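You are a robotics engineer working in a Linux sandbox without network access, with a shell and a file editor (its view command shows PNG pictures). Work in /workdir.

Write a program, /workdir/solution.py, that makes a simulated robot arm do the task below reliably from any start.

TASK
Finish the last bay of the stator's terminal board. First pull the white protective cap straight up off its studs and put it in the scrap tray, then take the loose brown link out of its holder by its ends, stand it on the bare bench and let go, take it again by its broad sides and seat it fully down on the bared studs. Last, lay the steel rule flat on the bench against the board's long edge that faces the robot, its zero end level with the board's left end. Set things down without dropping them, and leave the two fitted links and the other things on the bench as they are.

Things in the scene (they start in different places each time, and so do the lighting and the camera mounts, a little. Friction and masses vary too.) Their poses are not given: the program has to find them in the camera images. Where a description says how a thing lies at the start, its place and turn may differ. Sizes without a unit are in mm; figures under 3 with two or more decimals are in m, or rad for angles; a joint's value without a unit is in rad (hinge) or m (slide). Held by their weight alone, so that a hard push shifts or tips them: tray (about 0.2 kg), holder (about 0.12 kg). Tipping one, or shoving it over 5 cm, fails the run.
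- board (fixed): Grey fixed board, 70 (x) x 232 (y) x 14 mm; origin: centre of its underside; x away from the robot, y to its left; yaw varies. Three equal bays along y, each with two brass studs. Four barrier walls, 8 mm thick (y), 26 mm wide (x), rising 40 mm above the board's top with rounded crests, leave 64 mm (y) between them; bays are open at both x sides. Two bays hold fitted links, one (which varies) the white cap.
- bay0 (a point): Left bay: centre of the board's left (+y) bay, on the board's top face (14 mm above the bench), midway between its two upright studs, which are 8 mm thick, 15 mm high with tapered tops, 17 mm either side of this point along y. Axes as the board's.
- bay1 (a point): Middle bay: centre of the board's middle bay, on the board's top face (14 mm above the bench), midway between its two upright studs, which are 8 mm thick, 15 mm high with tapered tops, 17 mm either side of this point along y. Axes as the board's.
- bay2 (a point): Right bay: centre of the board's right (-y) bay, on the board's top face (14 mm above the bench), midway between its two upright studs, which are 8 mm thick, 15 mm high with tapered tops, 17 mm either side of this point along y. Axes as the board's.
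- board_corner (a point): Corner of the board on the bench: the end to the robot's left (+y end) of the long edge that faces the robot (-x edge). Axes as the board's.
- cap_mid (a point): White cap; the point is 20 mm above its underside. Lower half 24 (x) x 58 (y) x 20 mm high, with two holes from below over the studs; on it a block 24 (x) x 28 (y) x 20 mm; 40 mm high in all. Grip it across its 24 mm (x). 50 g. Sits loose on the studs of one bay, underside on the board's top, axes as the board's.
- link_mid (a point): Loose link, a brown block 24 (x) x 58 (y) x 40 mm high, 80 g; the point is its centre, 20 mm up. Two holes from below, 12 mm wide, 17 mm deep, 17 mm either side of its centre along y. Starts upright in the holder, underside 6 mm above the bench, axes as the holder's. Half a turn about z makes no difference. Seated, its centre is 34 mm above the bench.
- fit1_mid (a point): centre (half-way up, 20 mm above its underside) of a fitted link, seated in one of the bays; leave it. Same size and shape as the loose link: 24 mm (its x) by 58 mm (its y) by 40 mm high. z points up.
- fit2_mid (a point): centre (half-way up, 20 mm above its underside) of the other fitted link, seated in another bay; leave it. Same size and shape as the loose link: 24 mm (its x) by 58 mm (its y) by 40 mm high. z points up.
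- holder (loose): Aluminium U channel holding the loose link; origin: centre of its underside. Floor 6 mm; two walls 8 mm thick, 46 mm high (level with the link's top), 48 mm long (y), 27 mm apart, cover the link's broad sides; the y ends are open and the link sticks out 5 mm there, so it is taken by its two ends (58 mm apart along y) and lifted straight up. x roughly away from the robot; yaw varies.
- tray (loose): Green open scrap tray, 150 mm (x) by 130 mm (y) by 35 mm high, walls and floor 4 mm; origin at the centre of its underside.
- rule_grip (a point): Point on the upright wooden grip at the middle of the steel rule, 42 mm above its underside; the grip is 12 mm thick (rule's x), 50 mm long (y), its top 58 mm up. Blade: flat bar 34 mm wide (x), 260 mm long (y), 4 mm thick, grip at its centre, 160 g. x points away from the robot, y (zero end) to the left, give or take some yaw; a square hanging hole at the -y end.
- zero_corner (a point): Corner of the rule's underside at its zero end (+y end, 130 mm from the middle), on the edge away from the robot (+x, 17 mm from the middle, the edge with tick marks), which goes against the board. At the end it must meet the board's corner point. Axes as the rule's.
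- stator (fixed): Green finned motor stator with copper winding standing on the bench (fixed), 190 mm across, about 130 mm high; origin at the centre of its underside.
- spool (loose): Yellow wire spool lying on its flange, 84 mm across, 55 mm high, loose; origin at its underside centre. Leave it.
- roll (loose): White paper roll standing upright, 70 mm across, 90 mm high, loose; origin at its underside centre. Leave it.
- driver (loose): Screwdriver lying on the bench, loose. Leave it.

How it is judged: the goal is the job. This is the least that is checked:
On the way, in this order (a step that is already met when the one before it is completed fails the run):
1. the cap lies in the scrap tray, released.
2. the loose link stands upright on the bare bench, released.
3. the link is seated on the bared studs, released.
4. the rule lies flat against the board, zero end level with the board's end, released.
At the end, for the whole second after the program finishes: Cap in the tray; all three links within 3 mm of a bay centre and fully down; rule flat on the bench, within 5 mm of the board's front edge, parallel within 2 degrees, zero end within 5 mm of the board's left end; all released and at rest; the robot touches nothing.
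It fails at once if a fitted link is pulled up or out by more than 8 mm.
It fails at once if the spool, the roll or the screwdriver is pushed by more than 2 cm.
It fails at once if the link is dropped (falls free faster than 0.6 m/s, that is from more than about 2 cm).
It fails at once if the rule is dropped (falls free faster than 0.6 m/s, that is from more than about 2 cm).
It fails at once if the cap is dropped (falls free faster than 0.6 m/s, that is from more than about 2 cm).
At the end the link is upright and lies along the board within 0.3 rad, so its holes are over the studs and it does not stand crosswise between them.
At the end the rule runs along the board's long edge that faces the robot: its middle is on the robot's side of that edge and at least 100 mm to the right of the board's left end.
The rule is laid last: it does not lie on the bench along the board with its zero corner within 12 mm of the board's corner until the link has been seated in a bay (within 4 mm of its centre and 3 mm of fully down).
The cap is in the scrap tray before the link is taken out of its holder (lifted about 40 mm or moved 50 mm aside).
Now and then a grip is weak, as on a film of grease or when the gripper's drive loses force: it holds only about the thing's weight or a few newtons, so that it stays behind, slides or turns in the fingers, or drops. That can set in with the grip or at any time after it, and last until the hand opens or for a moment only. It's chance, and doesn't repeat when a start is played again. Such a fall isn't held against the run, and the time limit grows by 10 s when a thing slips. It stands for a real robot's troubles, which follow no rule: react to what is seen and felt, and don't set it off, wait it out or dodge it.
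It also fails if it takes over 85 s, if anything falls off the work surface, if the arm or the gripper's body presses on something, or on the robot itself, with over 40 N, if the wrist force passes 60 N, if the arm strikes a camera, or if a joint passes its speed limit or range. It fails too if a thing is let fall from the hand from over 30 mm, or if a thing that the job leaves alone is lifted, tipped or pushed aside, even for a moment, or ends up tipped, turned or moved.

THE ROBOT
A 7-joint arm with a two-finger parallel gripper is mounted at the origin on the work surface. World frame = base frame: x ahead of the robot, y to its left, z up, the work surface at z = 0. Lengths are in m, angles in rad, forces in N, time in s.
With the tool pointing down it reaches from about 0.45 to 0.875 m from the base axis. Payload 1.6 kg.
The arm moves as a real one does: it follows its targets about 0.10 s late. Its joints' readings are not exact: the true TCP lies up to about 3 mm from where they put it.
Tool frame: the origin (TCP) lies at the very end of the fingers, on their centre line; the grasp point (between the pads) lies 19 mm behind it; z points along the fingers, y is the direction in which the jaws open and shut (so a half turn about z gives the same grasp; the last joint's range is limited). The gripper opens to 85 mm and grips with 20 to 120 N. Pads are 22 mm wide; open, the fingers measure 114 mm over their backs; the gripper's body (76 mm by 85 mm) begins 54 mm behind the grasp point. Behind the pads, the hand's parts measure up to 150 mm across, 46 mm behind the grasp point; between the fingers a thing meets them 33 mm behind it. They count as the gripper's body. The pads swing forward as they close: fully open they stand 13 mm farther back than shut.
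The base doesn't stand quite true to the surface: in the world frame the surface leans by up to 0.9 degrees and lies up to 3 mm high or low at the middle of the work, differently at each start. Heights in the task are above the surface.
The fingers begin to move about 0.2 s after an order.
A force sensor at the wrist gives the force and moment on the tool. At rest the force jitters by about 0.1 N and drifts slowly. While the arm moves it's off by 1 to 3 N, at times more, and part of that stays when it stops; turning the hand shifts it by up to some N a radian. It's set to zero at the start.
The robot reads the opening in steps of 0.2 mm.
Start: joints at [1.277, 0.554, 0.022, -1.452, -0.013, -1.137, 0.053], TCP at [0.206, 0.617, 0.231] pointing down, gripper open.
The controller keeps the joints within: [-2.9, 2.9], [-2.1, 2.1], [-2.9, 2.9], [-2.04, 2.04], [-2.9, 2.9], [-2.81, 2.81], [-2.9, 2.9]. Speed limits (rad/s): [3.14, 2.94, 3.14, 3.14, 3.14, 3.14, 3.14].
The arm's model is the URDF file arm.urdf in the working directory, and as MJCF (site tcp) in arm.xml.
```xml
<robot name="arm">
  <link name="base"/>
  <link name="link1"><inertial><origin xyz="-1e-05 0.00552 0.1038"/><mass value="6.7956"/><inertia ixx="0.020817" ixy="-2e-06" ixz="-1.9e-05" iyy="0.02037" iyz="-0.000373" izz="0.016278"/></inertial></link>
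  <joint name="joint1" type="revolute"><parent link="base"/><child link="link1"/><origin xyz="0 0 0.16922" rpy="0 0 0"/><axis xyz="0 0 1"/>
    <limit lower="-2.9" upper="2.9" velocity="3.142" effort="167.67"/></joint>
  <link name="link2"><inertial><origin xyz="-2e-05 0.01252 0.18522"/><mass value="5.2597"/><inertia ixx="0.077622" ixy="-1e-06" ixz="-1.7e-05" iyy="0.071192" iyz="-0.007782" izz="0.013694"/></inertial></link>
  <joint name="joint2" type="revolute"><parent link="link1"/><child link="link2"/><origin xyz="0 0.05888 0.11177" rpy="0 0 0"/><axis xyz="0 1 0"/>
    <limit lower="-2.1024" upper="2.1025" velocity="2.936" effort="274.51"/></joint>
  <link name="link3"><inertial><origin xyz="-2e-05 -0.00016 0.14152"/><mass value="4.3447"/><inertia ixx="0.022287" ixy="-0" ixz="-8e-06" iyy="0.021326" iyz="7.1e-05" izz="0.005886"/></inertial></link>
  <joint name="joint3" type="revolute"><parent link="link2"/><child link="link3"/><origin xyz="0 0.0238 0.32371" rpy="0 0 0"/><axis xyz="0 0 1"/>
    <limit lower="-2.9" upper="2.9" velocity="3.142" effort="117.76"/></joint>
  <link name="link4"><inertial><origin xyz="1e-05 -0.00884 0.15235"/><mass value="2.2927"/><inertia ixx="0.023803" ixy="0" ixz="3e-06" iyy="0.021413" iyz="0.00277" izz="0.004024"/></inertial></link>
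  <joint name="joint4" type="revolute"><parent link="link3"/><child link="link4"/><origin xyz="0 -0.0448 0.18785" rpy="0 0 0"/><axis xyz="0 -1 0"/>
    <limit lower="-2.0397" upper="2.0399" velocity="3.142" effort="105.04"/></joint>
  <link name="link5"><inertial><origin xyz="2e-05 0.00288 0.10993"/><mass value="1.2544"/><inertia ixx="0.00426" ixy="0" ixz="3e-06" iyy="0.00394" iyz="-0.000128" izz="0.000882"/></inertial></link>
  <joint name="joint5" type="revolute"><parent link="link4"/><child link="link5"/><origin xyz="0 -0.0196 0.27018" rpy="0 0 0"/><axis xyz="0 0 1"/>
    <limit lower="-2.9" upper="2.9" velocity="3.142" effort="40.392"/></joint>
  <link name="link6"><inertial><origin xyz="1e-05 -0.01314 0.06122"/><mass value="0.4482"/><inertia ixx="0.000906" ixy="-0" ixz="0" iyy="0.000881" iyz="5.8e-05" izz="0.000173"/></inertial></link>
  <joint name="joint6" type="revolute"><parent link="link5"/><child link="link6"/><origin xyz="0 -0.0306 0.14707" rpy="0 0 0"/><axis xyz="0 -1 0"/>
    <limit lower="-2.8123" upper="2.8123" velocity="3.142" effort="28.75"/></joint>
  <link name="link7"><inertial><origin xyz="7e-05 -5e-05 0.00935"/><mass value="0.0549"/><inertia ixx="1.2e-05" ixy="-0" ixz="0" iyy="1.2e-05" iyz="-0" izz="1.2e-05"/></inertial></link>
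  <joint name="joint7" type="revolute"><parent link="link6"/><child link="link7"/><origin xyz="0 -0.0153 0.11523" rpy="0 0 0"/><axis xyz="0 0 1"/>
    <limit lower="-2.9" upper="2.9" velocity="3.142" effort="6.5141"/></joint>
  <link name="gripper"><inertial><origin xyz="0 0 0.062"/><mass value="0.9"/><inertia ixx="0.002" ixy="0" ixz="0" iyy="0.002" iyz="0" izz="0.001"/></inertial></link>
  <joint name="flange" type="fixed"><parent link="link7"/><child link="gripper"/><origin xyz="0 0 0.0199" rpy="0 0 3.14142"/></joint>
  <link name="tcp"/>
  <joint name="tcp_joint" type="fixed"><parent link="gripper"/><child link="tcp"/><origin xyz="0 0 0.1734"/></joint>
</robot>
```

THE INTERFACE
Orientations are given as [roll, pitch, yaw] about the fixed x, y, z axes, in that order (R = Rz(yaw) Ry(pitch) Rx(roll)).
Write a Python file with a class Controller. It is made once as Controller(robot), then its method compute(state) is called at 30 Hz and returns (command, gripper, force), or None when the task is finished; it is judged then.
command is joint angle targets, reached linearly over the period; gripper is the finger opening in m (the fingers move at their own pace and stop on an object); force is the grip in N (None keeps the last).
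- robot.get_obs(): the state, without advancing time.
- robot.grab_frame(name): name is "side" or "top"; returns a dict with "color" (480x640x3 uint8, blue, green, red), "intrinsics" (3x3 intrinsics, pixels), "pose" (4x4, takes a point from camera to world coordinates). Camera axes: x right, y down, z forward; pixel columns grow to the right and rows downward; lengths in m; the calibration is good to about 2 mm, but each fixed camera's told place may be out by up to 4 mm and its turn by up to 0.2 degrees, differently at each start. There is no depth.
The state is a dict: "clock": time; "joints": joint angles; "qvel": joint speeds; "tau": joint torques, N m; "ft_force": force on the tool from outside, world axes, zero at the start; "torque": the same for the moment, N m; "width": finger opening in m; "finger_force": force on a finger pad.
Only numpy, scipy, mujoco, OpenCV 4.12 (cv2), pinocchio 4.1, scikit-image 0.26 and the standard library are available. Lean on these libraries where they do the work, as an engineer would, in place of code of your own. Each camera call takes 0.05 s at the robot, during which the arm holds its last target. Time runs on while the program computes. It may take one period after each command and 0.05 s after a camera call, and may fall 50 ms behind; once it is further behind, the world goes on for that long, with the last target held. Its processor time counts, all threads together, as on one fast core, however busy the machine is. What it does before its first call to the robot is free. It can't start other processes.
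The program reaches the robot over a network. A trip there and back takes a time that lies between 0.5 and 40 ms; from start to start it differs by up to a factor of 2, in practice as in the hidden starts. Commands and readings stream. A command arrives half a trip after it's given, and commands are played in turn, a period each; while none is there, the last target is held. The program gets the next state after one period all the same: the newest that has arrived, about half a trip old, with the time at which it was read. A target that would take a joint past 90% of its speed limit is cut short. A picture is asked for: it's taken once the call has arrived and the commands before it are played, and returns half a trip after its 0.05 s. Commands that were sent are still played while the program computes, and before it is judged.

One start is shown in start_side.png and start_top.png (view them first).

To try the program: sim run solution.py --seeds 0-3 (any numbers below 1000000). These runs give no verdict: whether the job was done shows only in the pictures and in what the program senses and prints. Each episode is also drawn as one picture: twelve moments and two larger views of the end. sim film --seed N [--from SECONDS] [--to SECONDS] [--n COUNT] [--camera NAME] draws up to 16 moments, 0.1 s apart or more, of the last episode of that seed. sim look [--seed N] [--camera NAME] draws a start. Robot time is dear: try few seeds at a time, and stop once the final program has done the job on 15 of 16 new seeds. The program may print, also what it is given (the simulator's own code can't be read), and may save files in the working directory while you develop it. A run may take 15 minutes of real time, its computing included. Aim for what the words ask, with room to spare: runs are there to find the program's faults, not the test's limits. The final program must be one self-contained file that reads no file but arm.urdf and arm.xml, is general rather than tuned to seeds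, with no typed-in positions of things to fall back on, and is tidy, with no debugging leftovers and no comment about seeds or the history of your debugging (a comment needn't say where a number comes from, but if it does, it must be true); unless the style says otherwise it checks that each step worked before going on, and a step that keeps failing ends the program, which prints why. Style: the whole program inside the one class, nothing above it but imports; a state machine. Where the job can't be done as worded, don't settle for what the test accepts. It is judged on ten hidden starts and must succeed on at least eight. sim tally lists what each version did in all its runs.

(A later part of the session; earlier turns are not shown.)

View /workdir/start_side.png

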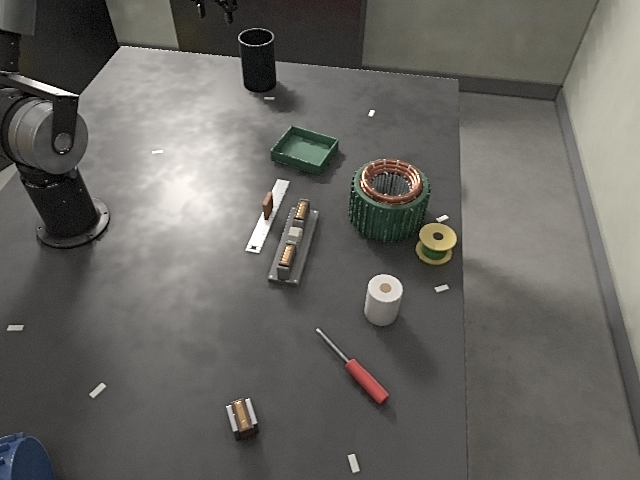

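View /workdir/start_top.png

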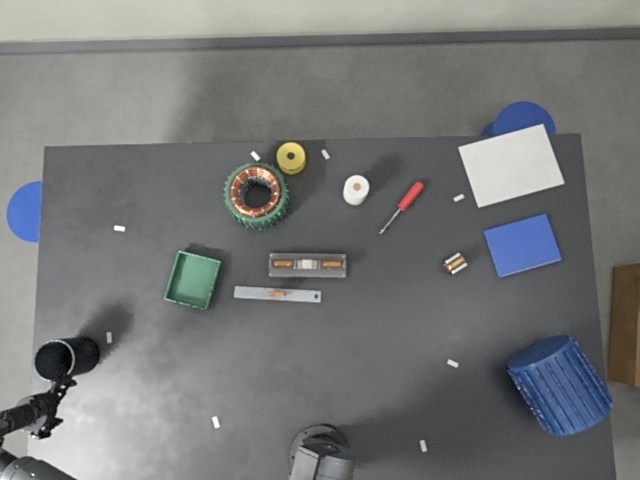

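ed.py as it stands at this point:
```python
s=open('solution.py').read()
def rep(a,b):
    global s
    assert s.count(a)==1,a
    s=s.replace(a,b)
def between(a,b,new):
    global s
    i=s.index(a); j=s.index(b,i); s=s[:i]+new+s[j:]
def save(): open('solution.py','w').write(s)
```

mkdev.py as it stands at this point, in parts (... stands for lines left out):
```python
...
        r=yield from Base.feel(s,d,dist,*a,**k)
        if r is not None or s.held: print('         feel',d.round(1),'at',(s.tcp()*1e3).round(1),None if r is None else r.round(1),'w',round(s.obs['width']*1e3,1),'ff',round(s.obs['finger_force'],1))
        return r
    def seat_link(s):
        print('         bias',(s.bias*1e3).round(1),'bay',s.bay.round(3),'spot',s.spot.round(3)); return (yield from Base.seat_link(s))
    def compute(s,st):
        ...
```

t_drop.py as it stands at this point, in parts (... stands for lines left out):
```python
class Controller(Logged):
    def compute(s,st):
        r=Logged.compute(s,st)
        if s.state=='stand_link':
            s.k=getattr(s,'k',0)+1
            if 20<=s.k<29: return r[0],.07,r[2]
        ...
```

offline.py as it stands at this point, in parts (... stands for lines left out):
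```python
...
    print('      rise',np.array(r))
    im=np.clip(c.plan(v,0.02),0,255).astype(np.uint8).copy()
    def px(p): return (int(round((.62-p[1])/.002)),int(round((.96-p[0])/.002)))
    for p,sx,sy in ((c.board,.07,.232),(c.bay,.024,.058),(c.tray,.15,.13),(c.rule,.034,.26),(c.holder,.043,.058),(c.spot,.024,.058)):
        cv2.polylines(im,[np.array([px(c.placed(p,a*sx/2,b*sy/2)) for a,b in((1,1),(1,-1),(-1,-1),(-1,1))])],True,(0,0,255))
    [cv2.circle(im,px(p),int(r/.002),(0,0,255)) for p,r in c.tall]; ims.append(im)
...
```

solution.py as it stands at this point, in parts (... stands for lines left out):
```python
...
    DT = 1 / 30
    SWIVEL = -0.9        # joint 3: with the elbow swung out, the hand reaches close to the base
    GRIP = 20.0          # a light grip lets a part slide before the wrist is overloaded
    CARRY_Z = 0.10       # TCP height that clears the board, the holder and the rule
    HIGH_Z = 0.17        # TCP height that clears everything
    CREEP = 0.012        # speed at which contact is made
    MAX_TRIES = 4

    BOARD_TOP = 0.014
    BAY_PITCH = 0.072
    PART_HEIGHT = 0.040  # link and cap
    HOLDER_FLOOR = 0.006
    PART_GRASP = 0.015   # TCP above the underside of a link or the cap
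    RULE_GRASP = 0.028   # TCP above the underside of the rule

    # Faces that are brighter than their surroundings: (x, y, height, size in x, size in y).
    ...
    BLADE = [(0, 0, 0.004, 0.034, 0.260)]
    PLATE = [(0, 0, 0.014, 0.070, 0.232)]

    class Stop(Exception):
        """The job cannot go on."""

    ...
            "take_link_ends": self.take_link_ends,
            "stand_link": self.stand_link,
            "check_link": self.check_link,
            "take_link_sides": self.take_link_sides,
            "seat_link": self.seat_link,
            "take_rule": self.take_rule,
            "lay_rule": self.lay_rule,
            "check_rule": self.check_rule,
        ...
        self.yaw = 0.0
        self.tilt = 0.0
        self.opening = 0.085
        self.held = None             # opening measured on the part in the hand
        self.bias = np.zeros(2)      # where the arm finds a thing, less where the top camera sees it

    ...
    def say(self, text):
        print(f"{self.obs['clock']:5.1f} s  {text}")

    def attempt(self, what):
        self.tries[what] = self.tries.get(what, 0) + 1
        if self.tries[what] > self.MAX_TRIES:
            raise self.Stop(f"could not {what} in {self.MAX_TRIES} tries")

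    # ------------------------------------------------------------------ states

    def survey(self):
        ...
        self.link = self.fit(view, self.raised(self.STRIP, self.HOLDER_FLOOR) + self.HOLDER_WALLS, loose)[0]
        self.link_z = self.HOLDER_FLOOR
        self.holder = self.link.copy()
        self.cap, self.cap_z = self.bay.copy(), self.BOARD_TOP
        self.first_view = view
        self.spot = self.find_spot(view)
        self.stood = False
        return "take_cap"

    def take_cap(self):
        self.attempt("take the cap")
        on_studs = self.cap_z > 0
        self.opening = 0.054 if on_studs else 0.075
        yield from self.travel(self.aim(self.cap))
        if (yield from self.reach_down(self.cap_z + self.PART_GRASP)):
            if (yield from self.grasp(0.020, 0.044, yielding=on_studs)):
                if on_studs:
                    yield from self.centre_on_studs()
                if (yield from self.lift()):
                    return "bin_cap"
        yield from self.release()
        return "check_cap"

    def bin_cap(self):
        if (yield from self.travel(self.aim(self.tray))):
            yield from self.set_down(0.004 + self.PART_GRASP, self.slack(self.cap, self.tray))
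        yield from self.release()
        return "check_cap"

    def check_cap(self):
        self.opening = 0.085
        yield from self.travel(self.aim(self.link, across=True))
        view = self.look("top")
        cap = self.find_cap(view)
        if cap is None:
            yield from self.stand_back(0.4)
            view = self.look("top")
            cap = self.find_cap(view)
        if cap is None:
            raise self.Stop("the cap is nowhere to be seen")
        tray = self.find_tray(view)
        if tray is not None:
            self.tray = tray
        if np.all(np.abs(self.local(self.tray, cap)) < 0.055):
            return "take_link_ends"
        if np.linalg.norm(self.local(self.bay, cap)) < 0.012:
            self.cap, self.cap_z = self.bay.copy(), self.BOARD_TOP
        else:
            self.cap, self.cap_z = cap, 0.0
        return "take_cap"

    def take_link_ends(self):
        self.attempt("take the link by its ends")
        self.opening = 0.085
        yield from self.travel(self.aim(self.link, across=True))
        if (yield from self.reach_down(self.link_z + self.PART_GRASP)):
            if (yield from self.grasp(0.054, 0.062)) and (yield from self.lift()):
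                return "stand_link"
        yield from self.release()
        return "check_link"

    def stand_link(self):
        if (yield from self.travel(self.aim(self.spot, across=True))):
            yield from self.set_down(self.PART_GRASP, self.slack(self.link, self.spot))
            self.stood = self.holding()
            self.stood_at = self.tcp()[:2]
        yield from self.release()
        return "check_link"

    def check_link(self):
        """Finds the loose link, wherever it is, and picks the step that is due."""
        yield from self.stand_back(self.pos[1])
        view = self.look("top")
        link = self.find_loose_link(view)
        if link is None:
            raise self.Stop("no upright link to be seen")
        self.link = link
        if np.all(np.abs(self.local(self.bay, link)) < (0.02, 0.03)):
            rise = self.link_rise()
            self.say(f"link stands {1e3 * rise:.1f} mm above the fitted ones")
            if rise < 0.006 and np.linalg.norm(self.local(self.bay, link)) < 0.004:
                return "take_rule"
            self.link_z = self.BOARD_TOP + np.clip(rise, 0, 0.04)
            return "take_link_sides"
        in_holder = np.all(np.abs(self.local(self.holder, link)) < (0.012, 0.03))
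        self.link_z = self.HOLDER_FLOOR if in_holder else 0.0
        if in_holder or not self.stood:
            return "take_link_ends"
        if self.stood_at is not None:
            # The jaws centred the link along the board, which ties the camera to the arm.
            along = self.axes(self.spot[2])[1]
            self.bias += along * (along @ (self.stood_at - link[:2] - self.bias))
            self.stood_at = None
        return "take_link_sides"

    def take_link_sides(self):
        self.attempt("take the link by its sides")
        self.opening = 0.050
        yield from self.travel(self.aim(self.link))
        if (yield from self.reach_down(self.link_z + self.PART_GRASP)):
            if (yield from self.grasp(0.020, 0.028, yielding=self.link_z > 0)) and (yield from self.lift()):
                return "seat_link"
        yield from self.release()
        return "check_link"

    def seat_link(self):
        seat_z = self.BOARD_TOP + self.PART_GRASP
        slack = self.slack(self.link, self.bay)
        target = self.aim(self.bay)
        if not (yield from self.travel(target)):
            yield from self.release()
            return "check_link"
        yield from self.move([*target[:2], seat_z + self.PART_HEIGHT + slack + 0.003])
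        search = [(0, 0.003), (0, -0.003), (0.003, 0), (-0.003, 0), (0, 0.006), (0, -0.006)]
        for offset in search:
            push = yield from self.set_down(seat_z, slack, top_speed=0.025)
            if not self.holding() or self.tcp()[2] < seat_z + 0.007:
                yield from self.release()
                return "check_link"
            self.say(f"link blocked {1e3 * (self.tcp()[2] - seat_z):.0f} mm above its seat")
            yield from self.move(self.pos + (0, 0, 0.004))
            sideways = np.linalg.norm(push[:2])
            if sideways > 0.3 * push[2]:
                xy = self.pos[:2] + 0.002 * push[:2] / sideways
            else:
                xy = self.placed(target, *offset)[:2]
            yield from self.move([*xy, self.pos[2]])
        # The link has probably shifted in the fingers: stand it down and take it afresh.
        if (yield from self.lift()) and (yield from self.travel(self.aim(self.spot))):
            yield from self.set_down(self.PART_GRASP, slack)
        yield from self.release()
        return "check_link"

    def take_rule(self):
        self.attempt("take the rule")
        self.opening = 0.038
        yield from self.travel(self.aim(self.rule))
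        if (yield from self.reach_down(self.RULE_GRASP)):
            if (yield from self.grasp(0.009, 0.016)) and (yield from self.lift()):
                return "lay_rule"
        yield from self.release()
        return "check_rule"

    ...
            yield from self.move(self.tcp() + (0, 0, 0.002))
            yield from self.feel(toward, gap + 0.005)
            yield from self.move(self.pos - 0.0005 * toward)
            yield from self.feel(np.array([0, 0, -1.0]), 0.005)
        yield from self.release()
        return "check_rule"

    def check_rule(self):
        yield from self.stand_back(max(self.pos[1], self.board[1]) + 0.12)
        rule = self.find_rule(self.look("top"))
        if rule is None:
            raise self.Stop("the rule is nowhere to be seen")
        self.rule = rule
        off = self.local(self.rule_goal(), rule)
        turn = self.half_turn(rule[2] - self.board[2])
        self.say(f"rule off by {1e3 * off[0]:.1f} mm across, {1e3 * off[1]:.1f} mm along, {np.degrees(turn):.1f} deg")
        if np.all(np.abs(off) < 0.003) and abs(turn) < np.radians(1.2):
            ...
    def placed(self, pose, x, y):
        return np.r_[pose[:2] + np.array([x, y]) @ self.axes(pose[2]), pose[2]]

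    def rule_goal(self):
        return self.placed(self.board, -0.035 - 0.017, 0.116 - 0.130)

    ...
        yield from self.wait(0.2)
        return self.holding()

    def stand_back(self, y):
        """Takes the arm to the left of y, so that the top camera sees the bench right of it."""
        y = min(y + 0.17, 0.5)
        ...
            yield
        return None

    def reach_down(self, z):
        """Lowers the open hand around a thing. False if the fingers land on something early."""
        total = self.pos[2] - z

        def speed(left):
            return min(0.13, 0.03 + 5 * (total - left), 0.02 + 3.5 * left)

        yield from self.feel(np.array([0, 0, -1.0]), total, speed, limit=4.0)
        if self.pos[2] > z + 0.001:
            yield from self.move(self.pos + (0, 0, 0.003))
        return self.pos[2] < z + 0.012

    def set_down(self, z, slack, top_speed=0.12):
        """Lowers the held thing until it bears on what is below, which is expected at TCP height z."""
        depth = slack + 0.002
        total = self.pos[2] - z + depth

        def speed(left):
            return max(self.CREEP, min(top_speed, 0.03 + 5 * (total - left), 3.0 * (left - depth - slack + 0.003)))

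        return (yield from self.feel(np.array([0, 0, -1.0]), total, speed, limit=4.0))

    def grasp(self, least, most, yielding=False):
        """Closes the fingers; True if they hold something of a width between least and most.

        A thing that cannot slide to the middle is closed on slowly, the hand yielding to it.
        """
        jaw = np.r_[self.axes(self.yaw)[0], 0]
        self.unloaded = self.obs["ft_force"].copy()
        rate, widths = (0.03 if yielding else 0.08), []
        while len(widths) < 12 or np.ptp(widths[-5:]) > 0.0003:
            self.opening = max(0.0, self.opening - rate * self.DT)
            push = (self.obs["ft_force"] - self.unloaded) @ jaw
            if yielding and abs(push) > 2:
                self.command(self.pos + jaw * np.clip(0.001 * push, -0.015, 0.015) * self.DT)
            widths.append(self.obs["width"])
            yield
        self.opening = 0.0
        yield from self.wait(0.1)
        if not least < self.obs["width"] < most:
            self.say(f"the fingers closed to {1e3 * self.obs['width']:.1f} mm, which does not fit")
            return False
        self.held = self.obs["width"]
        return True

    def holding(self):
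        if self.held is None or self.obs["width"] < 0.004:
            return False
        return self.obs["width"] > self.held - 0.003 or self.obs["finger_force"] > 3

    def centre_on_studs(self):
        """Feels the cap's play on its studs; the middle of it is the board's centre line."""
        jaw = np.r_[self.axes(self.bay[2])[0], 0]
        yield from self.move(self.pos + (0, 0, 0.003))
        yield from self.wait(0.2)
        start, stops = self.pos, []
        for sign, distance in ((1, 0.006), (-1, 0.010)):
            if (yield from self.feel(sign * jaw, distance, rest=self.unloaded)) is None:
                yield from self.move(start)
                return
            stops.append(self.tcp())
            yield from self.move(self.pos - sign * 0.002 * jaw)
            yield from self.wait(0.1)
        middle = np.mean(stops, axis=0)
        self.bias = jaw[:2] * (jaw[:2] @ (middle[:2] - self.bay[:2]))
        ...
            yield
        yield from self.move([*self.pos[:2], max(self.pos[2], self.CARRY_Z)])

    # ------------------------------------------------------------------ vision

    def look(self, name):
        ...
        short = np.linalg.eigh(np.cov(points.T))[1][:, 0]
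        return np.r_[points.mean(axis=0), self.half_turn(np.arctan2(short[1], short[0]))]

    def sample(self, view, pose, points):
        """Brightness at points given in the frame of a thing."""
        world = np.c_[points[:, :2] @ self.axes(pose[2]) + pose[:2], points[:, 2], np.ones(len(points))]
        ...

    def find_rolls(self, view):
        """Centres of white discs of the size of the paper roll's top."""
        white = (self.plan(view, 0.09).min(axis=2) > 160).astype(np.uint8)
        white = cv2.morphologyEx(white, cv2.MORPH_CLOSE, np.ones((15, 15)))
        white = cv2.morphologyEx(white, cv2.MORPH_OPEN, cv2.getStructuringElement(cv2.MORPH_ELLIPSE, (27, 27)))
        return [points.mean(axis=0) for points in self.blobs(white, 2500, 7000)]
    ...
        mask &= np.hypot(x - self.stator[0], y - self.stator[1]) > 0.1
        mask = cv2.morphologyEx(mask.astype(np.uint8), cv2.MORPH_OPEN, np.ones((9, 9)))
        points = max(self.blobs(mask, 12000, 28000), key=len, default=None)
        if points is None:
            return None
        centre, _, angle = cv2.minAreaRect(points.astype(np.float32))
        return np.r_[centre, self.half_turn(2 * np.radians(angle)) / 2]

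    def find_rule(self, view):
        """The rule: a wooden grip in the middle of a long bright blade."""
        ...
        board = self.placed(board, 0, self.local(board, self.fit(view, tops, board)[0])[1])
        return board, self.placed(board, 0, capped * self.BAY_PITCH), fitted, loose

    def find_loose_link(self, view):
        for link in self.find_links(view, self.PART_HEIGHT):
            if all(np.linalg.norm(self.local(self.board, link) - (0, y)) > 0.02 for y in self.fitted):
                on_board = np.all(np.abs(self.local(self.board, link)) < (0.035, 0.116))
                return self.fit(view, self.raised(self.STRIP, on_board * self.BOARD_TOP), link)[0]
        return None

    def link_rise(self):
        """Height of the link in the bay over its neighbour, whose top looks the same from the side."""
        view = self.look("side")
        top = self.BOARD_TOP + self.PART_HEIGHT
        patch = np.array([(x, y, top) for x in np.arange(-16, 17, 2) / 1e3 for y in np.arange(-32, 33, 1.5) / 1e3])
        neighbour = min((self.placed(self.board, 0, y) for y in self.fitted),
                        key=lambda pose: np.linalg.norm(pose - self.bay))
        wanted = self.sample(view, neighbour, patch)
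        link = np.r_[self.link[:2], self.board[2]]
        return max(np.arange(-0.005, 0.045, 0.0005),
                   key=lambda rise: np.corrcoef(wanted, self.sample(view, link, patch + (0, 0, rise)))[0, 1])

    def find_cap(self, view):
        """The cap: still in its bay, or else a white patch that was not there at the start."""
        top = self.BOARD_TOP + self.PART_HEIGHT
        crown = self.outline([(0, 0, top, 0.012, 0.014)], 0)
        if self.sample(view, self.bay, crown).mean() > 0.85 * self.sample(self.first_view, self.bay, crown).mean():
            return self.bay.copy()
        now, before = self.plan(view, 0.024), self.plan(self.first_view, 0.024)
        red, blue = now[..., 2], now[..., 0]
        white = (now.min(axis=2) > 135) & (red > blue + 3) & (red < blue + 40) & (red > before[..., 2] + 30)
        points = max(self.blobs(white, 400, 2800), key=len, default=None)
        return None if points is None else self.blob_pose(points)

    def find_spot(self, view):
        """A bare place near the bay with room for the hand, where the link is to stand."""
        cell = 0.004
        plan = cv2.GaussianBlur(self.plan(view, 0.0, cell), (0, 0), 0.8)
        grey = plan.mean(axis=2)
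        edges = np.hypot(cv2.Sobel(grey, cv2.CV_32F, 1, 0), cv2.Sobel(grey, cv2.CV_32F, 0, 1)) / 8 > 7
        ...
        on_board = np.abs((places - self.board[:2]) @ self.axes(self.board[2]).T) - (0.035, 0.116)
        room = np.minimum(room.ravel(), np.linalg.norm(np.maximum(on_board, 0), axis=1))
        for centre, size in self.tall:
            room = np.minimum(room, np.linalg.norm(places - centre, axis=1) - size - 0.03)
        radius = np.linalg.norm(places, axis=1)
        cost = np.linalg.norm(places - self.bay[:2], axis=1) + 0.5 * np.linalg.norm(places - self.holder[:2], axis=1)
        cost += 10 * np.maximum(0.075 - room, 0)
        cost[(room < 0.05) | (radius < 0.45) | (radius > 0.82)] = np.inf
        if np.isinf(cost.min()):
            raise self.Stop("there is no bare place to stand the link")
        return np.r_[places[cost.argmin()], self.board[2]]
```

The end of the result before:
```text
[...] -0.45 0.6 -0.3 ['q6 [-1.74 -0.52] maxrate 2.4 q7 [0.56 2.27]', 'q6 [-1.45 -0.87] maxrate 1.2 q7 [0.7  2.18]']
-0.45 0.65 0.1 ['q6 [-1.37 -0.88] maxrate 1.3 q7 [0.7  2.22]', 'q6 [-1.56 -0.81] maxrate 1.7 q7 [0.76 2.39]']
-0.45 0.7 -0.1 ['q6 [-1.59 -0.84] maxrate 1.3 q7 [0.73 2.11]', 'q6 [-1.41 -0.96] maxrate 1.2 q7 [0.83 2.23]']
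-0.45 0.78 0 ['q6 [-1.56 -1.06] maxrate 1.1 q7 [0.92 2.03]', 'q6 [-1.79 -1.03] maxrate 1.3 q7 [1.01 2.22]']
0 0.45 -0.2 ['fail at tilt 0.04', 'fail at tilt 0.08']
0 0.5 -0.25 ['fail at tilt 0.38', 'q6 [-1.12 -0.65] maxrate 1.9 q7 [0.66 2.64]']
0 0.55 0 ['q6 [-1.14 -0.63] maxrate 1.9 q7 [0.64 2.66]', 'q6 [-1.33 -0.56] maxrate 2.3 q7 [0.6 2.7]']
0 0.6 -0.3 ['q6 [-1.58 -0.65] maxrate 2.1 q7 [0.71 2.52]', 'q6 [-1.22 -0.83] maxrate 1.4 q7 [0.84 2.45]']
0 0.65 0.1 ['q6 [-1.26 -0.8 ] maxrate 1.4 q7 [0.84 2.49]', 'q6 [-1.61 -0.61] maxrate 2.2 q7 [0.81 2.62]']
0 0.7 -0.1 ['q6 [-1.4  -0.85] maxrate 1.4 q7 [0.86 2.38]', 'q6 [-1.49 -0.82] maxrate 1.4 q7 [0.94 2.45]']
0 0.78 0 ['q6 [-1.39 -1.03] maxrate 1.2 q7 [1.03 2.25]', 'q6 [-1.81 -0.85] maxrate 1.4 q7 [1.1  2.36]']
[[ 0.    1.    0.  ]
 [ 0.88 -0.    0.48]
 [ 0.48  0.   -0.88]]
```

```bash
cd /workdir; python - <<'E'
from ed import *
rep('''    class Stop(''','''    # How a toppled link can lie: (size along the axis it is rolled about, size across that, height).
    TOPPLED = [(0.058, 0.040, 0.024), (0.058, 0.024, 0.040), (0.024, 0.040, 0.058)]

    class Stop(''')
rep('''            "take_link_sides": self''','''            "fetch_toppled_link": self.fetch_toppled_link,
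            "right_link": self.right_link,
            "take_link_sides": self''')
rep('''            raise self.Stop(f"could not {what} in {self.MAX_TRIES} tries")
''','''            raise self.Stop(f"could not {what} in {self.MAX_TRIES} tries")
        self.careful = careful or self.tries[what] > 1
''')
rep("def attempt(self, what):","""def attempt(self, what, careful=False):
        \"\"\"Counts a try. After a failure things may lie awkwardly, so the hand goes carefully.\"\"\"""")
rep("""        self.spot = self.find_spot(view)
        self.stood = False
""","""        self.spot = np.r_[self.find_spot(0.075, self.bay), self.board[2]]
""")
rep("""        self.held = None             #""","""        self.careful = False
        self.stood_at = None         # where the hand last stood the link
        self.stood = False           # whether the link was then seen standing there
        self.clearing = None         # roomy place for righting a toppled link
        self.unloaded = np.zeros(3)  # force reading just before the fingers last closed
        self.held = None             #""")
between("    def take_cap(","    def take_link_ends",'''    def take_cap(self):
        self.attempt("take the cap")
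        self.opening = 0.054 if self.cap_on_studs else 0.085
        self.cap_grasp = self.PART_GRASP if self.cap_on_studs else self.LOW_GRASP
        yield from self.travel(self.aim(self.cap))
        yield from self.reach_down(self.ground(self.cap) + self.cap_grasp)
        if (yield from self.grasp(0.020, 0.028 if self.cap_on_studs else 0.062, yielding=True)):
            if self.cap_on_studs:
                yield from self.centre_on_studs()
            if (yield from self.lift()):
                return "bin_cap"
        yield from self.release()
        return "check_cap"

    def bin_cap(self):
        if (yield from self.travel(self.aim(self.tray))):
            yield from self.set_down(self.TRAY_FLOOR + self.cap_grasp, self.slack(self.cap, self.tray))
        yield from self.release()
        return "check_cap"

    def check_cap(self):
        self.opening = 0.085
        viewpoints = [self.aim(self.link, across=True), self.viewpoint(0.5), self.viewpoint(0.0)]
        cap, view = yield from self.search("the cap", self.find_cap, viewpoints)
        tray = self.find_tray(view)
        if tray is not None:
            self.tray = tray
        if np.all(np.abs(self.local(self.tray, cap)) < 0.055):
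            return "take_link_ends"
        self.cap_on_studs = np.linalg.norm(self.local(self.bay, cap)) < 0.012
        self.cap = self.bay if self.cap_on_studs else cap
        return "take_cap"

''')
rep("self.cap, self.cap_z = self.bay.copy(), self.BOARD_TOP\n        self.first","self.cap, self.cap_on_studs = self.bay, True\n        self.first")
rep("""    RULE_GRASP =""","""    LOW_GRASP = 0.009    # the same for one that may lie on its side
    RULE_GRASP =""")
rep("    PART_GRASP = ","    TRAY_FLOOR = 0.004\n    PART_GRASP = ")
between("    def take_link_ends","    def seat_link",'''    def take_link_ends(self):
        self.attempt("take the link by its ends")
        self.opening = 0.085
        yield from self.travel(self.aim(self.link, across=True))
        yield from self.reach_down(self.link_z + self.PART_GRASP)
        if (yield from self.grasp(0.054, 0.062)) and (yield from self.lift()):
            return "stand_link"
        yield from self.release()
        return "check_link"

    def stand_link(self):
        if (yield from self.travel(self.aim(self.spot, across=True))):
            yield from self.set_down(self.PART_GRASP, self.slack(self.link, self.spot))
        if self.holding():
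            self.stood_at = self.tcp()[:2]
        yield from self.release()
        return "check_link"

    def check_link(self):
        """Finds the loose link, wherever it is, and picks the step that is due."""
        viewpoints = [self.viewpoint(y) for y in (self.pos[1] + 0.17, 0.5, -0.4)]
        (self.link, self.toppled), _ = yield from self.search("the loose link", self.find_loose_link, viewpoints)
        stood_at, self.stood_at = self.stood_at, None
        self.link_z = self.ground(self.link)
        if self.toppled:
            in_clearing = self.clearing is not None and np.linalg.norm(self.local(self.clearing, self.link)) < 0.02
            if in_clearing and abs(self.half_turn(self.link[2] - self.clearing[2])) < 0.2:
                return "right_link"
            return "fetch_toppled_link"
        if np.all(np.abs(self.local(self.bay, self.link)) < (0.02, 0.03)):
            rise = self.link_rise()
            self.say(f"the link stands {1e3 * rise:.1f} mm above its neighbour")
            if self.stood and rise < 0.006 and np.linalg.norm(self.local(self.bay, self.link)) < 0.004:
                return "take_rule"
            self.link_z += max(rise, 0)
            return "take_link_sides"
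        if stood_at is not None and np.linalg.norm(stood_at - self.link[:2]) < 0.02:
            # The jaws centred the link along the board, which ties the camera to the arm that way.
            along = self.axes(self.spot[2])[1]
            self.bias += along * (along @ (stood_at - self.link[:2] - self.bias))
            self.stood = True
        if np.all(np.abs(self.local(self.holder, self.link)) < (0.012, 0.03)):
            self.link_z = self.HOLDER_FLOOR
            return "take_link_ends"
        return "take_link_sides" if self.stood else "take_link_ends"

    def fetch_toppled_link(self):
        """Lays the toppled link in a clearing, its top facing the side camera or away from it."""
        self.attempt("fetch the toppled link", careful=True)
        place = self.find_spot(0.12, self.spot)
        self.clearing = np.r_[place, 0.6 * np.arctan2(place[1], place[0])]
        length, _, height = self.toppled
        grasp_z = max(self.LOW_GRASP, height - 0.028)
        self.opening = min(0.085, length + 0.026)
        yield from self.travel(self.aim(self.link))
        yield from self.reach_down(self.link_z + grasp_z)
        if (yield from self.grasp(length - 0.004, length + 0.004)) and (yield from self.lift()):
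            if (yield from self.travel(self.aim(self.clearing))):
                yield from self.set_down(grasp_z, self.slack(self.link, self.clearing))
        yield from self.release()
        return "check_link"

    def right_link(self):
        """Takes the toppled link with the hand aslant and rolls it a quarter turn, brass side up."""
        self.attempt("right the link")
        length, breadth, height = self.toppled
        top = self.top_side()
        target = self.aim(self.placed(self.link, 0, top * (self.PART_GRASP - breadth / 2)))
        tilt = -top * np.pi / 4 * np.sign(np.cos(target[2] - self.link[2]))
        self.opening = min(0.085, length + 0.026)
        yield from self.travel(target, tilt=tilt)
        yield from self.reach_down(max(height / 2, 0.013))
        if (yield from self.grasp(length - 0.004, length + 0.004)) and (yield from self.lift(0.055)):
            if (yield from self.travel(target, 0.055, -tilt)):
                yield from self.set_down(self.PART_GRASP, 0.008)
        yield from self.release()
        return "check_link"

    def take_link_sides(self):
        self.attempt("take the link by its sides")
        self.opening = 0.050
        yield from self.travel(self.aim(self.link))
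        yield from self.reach_down(self.link_z + self.PART_GRASP)
        if (yield from self.grasp(0.020, 0.028, yielding=self.link_z > 0)) and (yield from self.lift()):
            return "seat_link" if self.stood else "park_link"
        yield from self.release()
        return "check_link"

''')
between("    def seat_link","    def take_rule",'''    def seat_link(self):
        seat_z = self.BOARD_TOP + self.PART_GRASP
        slack = self.slack(self.link, self.bay)
        target = self.aim(self.bay)
        if (yield from self.travel(target)):
            for offset in [(0, 0.003), (0, -0.003), (0.003, 0), (-0.003, 0), (0, 0.006), (0, -0.006)]:
                push = yield from self.set_down(seat_z, slack, top_speed=0.03)
                if push is None or self.tcp()[2] < seat_z + 0.008:
                    break
                self.say(f"the link is blocked {1e3 * (self.tcp()[2] - seat_z):.0f} mm above its seat")
                yield from self.move(self.pos + (0, 0, 0.004))
                sideways = np.linalg.norm(push[:2])
                if sideways > 0.5 * push[2]:    # a crest or a taper shows the way
                    xy = self.pos[:2] + 0.002 * push[:2] / sideways
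                else:
                    xy = self.placed(target, *offset)[:2]
                yield from self.move([*xy, self.pos[2]])
            else:
                yield from self.lift()
                return "park_link"
        yield from self.release()
        return "check_link"

    def park_link(self):
        """Stands the link, held by its sides, on the bench, to be taken afresh."""
        if (yield from self.travel(self.aim(self.spot))):
            yield from self.set_down(self.PART_GRASP, self.slack(self.link, self.spot))
        yield from self.release()
        return "check_link"

''')
rep('''            "take_rule": self''','''            "park_link": self.park_link,
            "take_rule": self''')
rep('''        if (yield from self.reach_down(self.RULE_GRASP)):
            if (yield from self.grasp(0.009, 0.016)) and (yield from self.lift()):
                return "lay_rule"
''','''        yield from self.reach_down(self.RULE_GRASP)
        if (yield from self.grasp(0.009, 0.016)) and (yield from self.lift()):
            return "lay_rule"
''')
between("        yield from self.stand_back(max(","        turn = self.half_turn(rule",'''        viewpoints = [self.viewpoint(y) for y in (max(self.pos[1], self.board[1]) + 0.29, 0.5, -0.4)]
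        self.rule, _ = yield from self.search("the rule", self.find_rule, viewpoints)
        off = self.local(self.rule_goal(), self.rule)
''')
rep("self.half_turn(rule[2] - self.board[2])","self.half_turn(self.rule[2] - self.board[2])")
rep('''    def rule_goal(''','''    def ground(self, pose):
        """Height of what lies under a place: the board or the bench."""
        return self.BOARD_TOP * np.all(np.abs(self.local(self.board, pose)) < (0.035, 0.116))

    def viewpoint(self, y):
        """A hand pose to wait at; from the left the arm leaves all right of it in the top camera's view."""
        y = min(y, 0.5)
        x = np.sqrt(max(0.52 ** 2 - y ** 2, 0.36 ** 2))
        easy = np.arctan2(y, x) - np.pi / 2 + self.SWIVEL
        return np.array([x, y, np.clip(self.yaw, easy - 1.5, easy + 1.5)])

    def rule_goal(''')
between("    def stand_back","    def feel(",'''    def search(self, name, find, viewpoints):
        """Looks for a thing with the arm at one viewpoint after another. Returns it and the view."""
        for viewpoint in viewpoints:
            yield from self.travel(viewpoint)
            view = self.look("top")
            found = find(view)
            if found is not None:
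                return found, view
        raise self.Stop(f"{name} is nowhere to be seen")

''')
between("    def reach_down","    def holding",'''    def reach_down(self, z):
        """Lowers the open hand around a thing, and backs off a little if the fingers land on something."""
        total = self.pos[2] - z

        def speed(left):
            slow_zone = 0.035 if self.careful else 0.0
            return min(0.13, 0.03 + 5 * (total - left), 0.022 + 3.5 * max(0, left - slow_zone))

        if (yield from self.feel(self.DOWN, total, speed, limit=4.0)) is not None:
            yield from self.move(self.pos + (0, 0, 0.005))
            yield from self.wait(0.2)

    def set_down(self, z, slack, top_speed=0.12):
        """Lowers the held thing until it bears on what is below, which is expected at TCP height z."""
        depth = slack + 0.002
        total = self.pos[2] - z + depth

        def speed(left):
            return max(self.CREEP, min(top_speed, 0.03 + 5 * (total - left), 3.0 * (left - depth - slack + 0.003)))

        return (yield from self.feel(self.DOWN, total, speed, limit=4.0))

    def grasp(self, least, most, yielding=False):
        """Grips a thing; True if its width is between least and most. A weak grip is taken anew."""
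        self.unloaded = self.obs["ft_force"].copy()
        yield from self.close(yielding or self.careful)
        if least < self.obs["width"] < most and self.obs["finger_force"] < self.GRIP / 2:
            self.say("the grip is weak")
            yield from self.open()
            yield from self.close(yielding or self.careful)
        if not least < self.obs["width"] < most:
            self.say(f"the fingers closed to {1e3 * self.obs['width']:.1f} mm, which does not fit")
            return False
        self.held = self.obs["width"]
        return True

    def close(self, yielding):
        """Closes the fingers. If yielding, slowly, and the hand gives way sideways and upwards."""
        ways = np.array([[*self.axes(self.yaw)[0], 0], [0, 0, 1]])
        widths = []
        for _ in range(150):
            self.opening = max(0.0, self.opening - (0.03 if yielding else 0.08) * self.DT)
            if yielding:
                push = ways @ (self.obs["ft_force"] - self.unloaded)
                give = np.clip(0.001 * push * (np.abs(push) > (2, 6)), (-0.015, 0), 0.015)
                self.command(self.pos + give @ ways * self.DT)
            widths.append(self.obs["width"])
            yield
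            squeezing = self.opening == 0 or widths[-1] - self.opening > 0.01
            if len(widths) > 13 and squeezing and np.ptp(widths[-5:]) < 0.0003:
                break
        self.opening = 0.0
        yield from self.wait(0.1)

    def open(self):
        self.opening = min(0.085, max(self.obs["width"], self.held or 0) + 0.018)
        self.held = None
        for _ in range(30):
            if self.obs["width"] > self.opening - 0.003:
                break
            yield

''')
rep("np.array([0, 0, -1.0]), 0.005","self.DOWN, 0.005")
rep("    MAX_TRIES = 4\n","    MAX_TRIES = 4\n    DOWN = np.array([0.0, 0.0, -1.0])\n")
between("    def lift(","    # ------------------------------------------------------------------ vision",'''    def lift(self, z=CARRY_Z):
        """Lifts straight up. False if the thing stays behind."""
        yield from self.move([*self.pos[:2], z], pace=1.6)
        yield from self.wait(0.1)
        return self.holding()

    def release(self):
        """Opens the fingers clear of the thing and lifts the hand off it."""
        if self.held is not None and not self.holding():
            self.say("the thing has slipped out of the fingers")
        yield from self.open()
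        yield from self.move([*self.pos[:2], max(self.pos[2], self.CARRY_Z)])

''')
rep("CARRY_Z = 0.10  ","CARRY_Z = 0.105 ")
between("    def find_loose_link","    def link_rise",'''    def find_loose_link(self, view):
        """The loose link's pose, and how it lies (one of TOPPLED, or None if it is upright)."""
        for link in self.find_links(view, self.PART_HEIGHT):
            if all(np.linalg.norm(self.local(self.board, link) - (0, y)) > 0.02 for y in self.fitted):
                return self.fit(view, self.raised(self.STRIP, self.ground(link)), link)[0], None
        now, before = (self.plan(v, 0.024) @ np.float32([-0.5, -0.5, 1]) for v in (view, self.first_view))
        brown = ((now > 18) & (now > cv2.dilate(before, np.ones((3, 3))) + 14)).astype(np.uint8)
        points = max(self.blobs(cv2.morphologyEx(brown, cv2.MORPH_OPEN, np.ones((4, 4))), 600, 3600), key=len, default=None)
        if points is None:
            return None
        pose, sides = self.box_pose(points)
        lie = min(self.TOPPLED, key=lambda lie: np.linalg.norm(sides - sorted(lie[:2])))
        if lie[0] > lie[1]:
            pose[2] = self.half_turn(pose[2] + np.pi / 2)
        return pose, lie

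    def top_side(self):
        """Whether the toppled link's brass top faces along its +y (1) or -y (-1) axis."""
        view = self.look("side")
        _, breadth, height = self.toppled
        near = np.sign(self.local(self.link, view["eye"])[1])
        return near

''')
rep('''                "image":''','''                "eye": frames[0]["pose"][:3, 3],
                "image":''')
rep('''    def sample(''','''    def box_pose(self, points):
        """Pose of the rectangle round a patch, with the y axis along its length, and its two sides."""
        corners = cv2.boxPoints(cv2.minAreaRect(points.astype(np.float32))).astype(float)
        short, long = sorted((corners[1] - corners[0], corners[2] - corners[1]), key=np.linalg.norm)
        pose = np.r_[corners.mean(axis=0), self.half_turn(np.arctan2(short[1], short[0]))]
        return pose, np.linalg.norm([short, long], axis=1)

    def sample(''')
rep('''        if points is None:
            return None
        centre, _, angle = cv2.minAreaRect(points.astype(np.float32))
        return np.r_[centre, self.half_turn(2 * np.radians(angle)) / 2]
''','''        return None if points is None else self.box_pose(points)[0] + (0, 0, np.pi / 2)
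''')
rep("None else self.blob_pose(points)","None else self.box_pose(points)[0]")
rep('''        white = (self.plan(view, 0.09).min(axis=2) > 160).astype(np.uint8)
''','''        light = self.plan(view, 0.09).min(axis=2)
        white = ((light > 160) & (light > cv2.blur(light, (91, 91)) + 35)).astype(np.uint8)
''')
between("    def find_spot","        cell = 0.004",'''    def find_spot(self, space, near):
        """A bare place, close to a given one and towards the holder, with some space around it."""
''')
rep("self.plan(view, 0.0, cell)","self.plan(self.first_view, 0.0, cell)")
rep("- size - 0.03)","- size - 0.6 * space)")
rep("places - self.bay[:2], axis=1)","places - near[:2], axis=1)")
rep("np.maximum(0.075 - room, 0)","np.maximum(space - room, 0)")
rep("(room < 0.05)","(room < 0.7 * space)")
rep("return np.r_[places[cost.argmin()], self.board[2]]","return places[cost.argmin()]")
save()
E
sed -i 's/(c.spot,.024,.058)/(c.spot,.024,.058),(np.r_[c.find_spot(.12,c.spot),0],.01,.2)/; s/(c.tray,.15,.13)/(c.tray,.15,.13)/' offline.py
OMP_NUM_THREADS=1 python offline.py | grep -c board
cat > t_drop.py <<'E'
class Controller(Logged):
    def compute(s,st):
        r=Logged.compute(s,st)
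        if s.state=='stand_link' and r:
            s.k=getattr(s,'k',0)+1
            if 20<=s.k<29: return r[0],.07,r[2]
        return r
    def find_loose_link(s,v):
        r=Logged.find_loose_link(s,v); print('   link',r); return r
E
python mkdev.py t_drop.py; sim run dev.py --seeds 2
```

View /tmp/a.png

```text
12
seed 2: stopped at 85.00 s: out of time (85.0 s, 0.06 s of it while the program computed)
  peaks (forces smoothed over 0.04 s; joint_speed as a share of its limit): {'wrist_N': 14.22, 'joint_speed': 0.58}
  printed:
      0.0 s  take_cap
             feel [ 1.  -0.1  0. ] at [701.8  12.   33.6] [-4.9  0.6 -1.5] w 23.6 ff 19.8
             feel [-1.   0.1 -0. ] at [697.5  13.3  34.7] [ 3.8 -2.7 -1.1] w 23.6 ff 20.0
      8.7 s  bin_cap
             feel [ 0.  0. -1.] at [486.6 325.7  21.2] [-1.4  0.7 11.9] w 23.6 ff 21.7
     13.7 s  check_cap
     16.4 s  take_link_ends
     20.2 s  stand_link
     21.9 s  the thing has slipped out of the fingers
     22.9 s  check_link
       link (array([ 0.56200004, -0.082     , -1.57079633]), (0.058, 0.04, 0.024))
     23.9 s  fetch_toppled_link
             feel [ 0.  0. -1.] at [ 513.2 -259.4    7.7] [ 0.3  2.3 13.5] w 57.5 ff 22.6
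     35.5 s  check_link
       link (array([ 0.51430006, -0.2651    , -0.32175016]), (0.058, 0.04, 0.024))
     36.5 s  right_link
             feel [ 0.  0. -1.] at [ 509.2 -259.9   16.6] [-0.   1.1  6.1] w 57.5 ff 22.7
     46.9 s  check_link
       link (array([ 0.51263016, -0.26598629, -0.35877163]), (0.058, 0.024, 0.04))
     48.3 s  right_link
             feel [ 0.  0. -1.] at [ 504.9 -268.2   19.3] [-0.2  0.8  6.3] w 56.6 ff 22.4
     60.2 s  check_link
       link (array([ 0.50743837, -0.27116439, -0.35877099]), (0.058, 0.04, 0.024))
     61.7 s  right_link
             feel [ 0.  0. -1.] at [ 502.5 -265.8   17.5] [-0.1  1.1  6.4] w 57.5 ff 22.0
     73.7 s  check_link
       link (array([ 0.50796832, -0.26815566,  1.20038023]), None)
     75.2 s  take_link_ends
     81.5 s  stand_link
seed 2 drawn, picture: /workdir/pics/film_22_2.png
1 run
```

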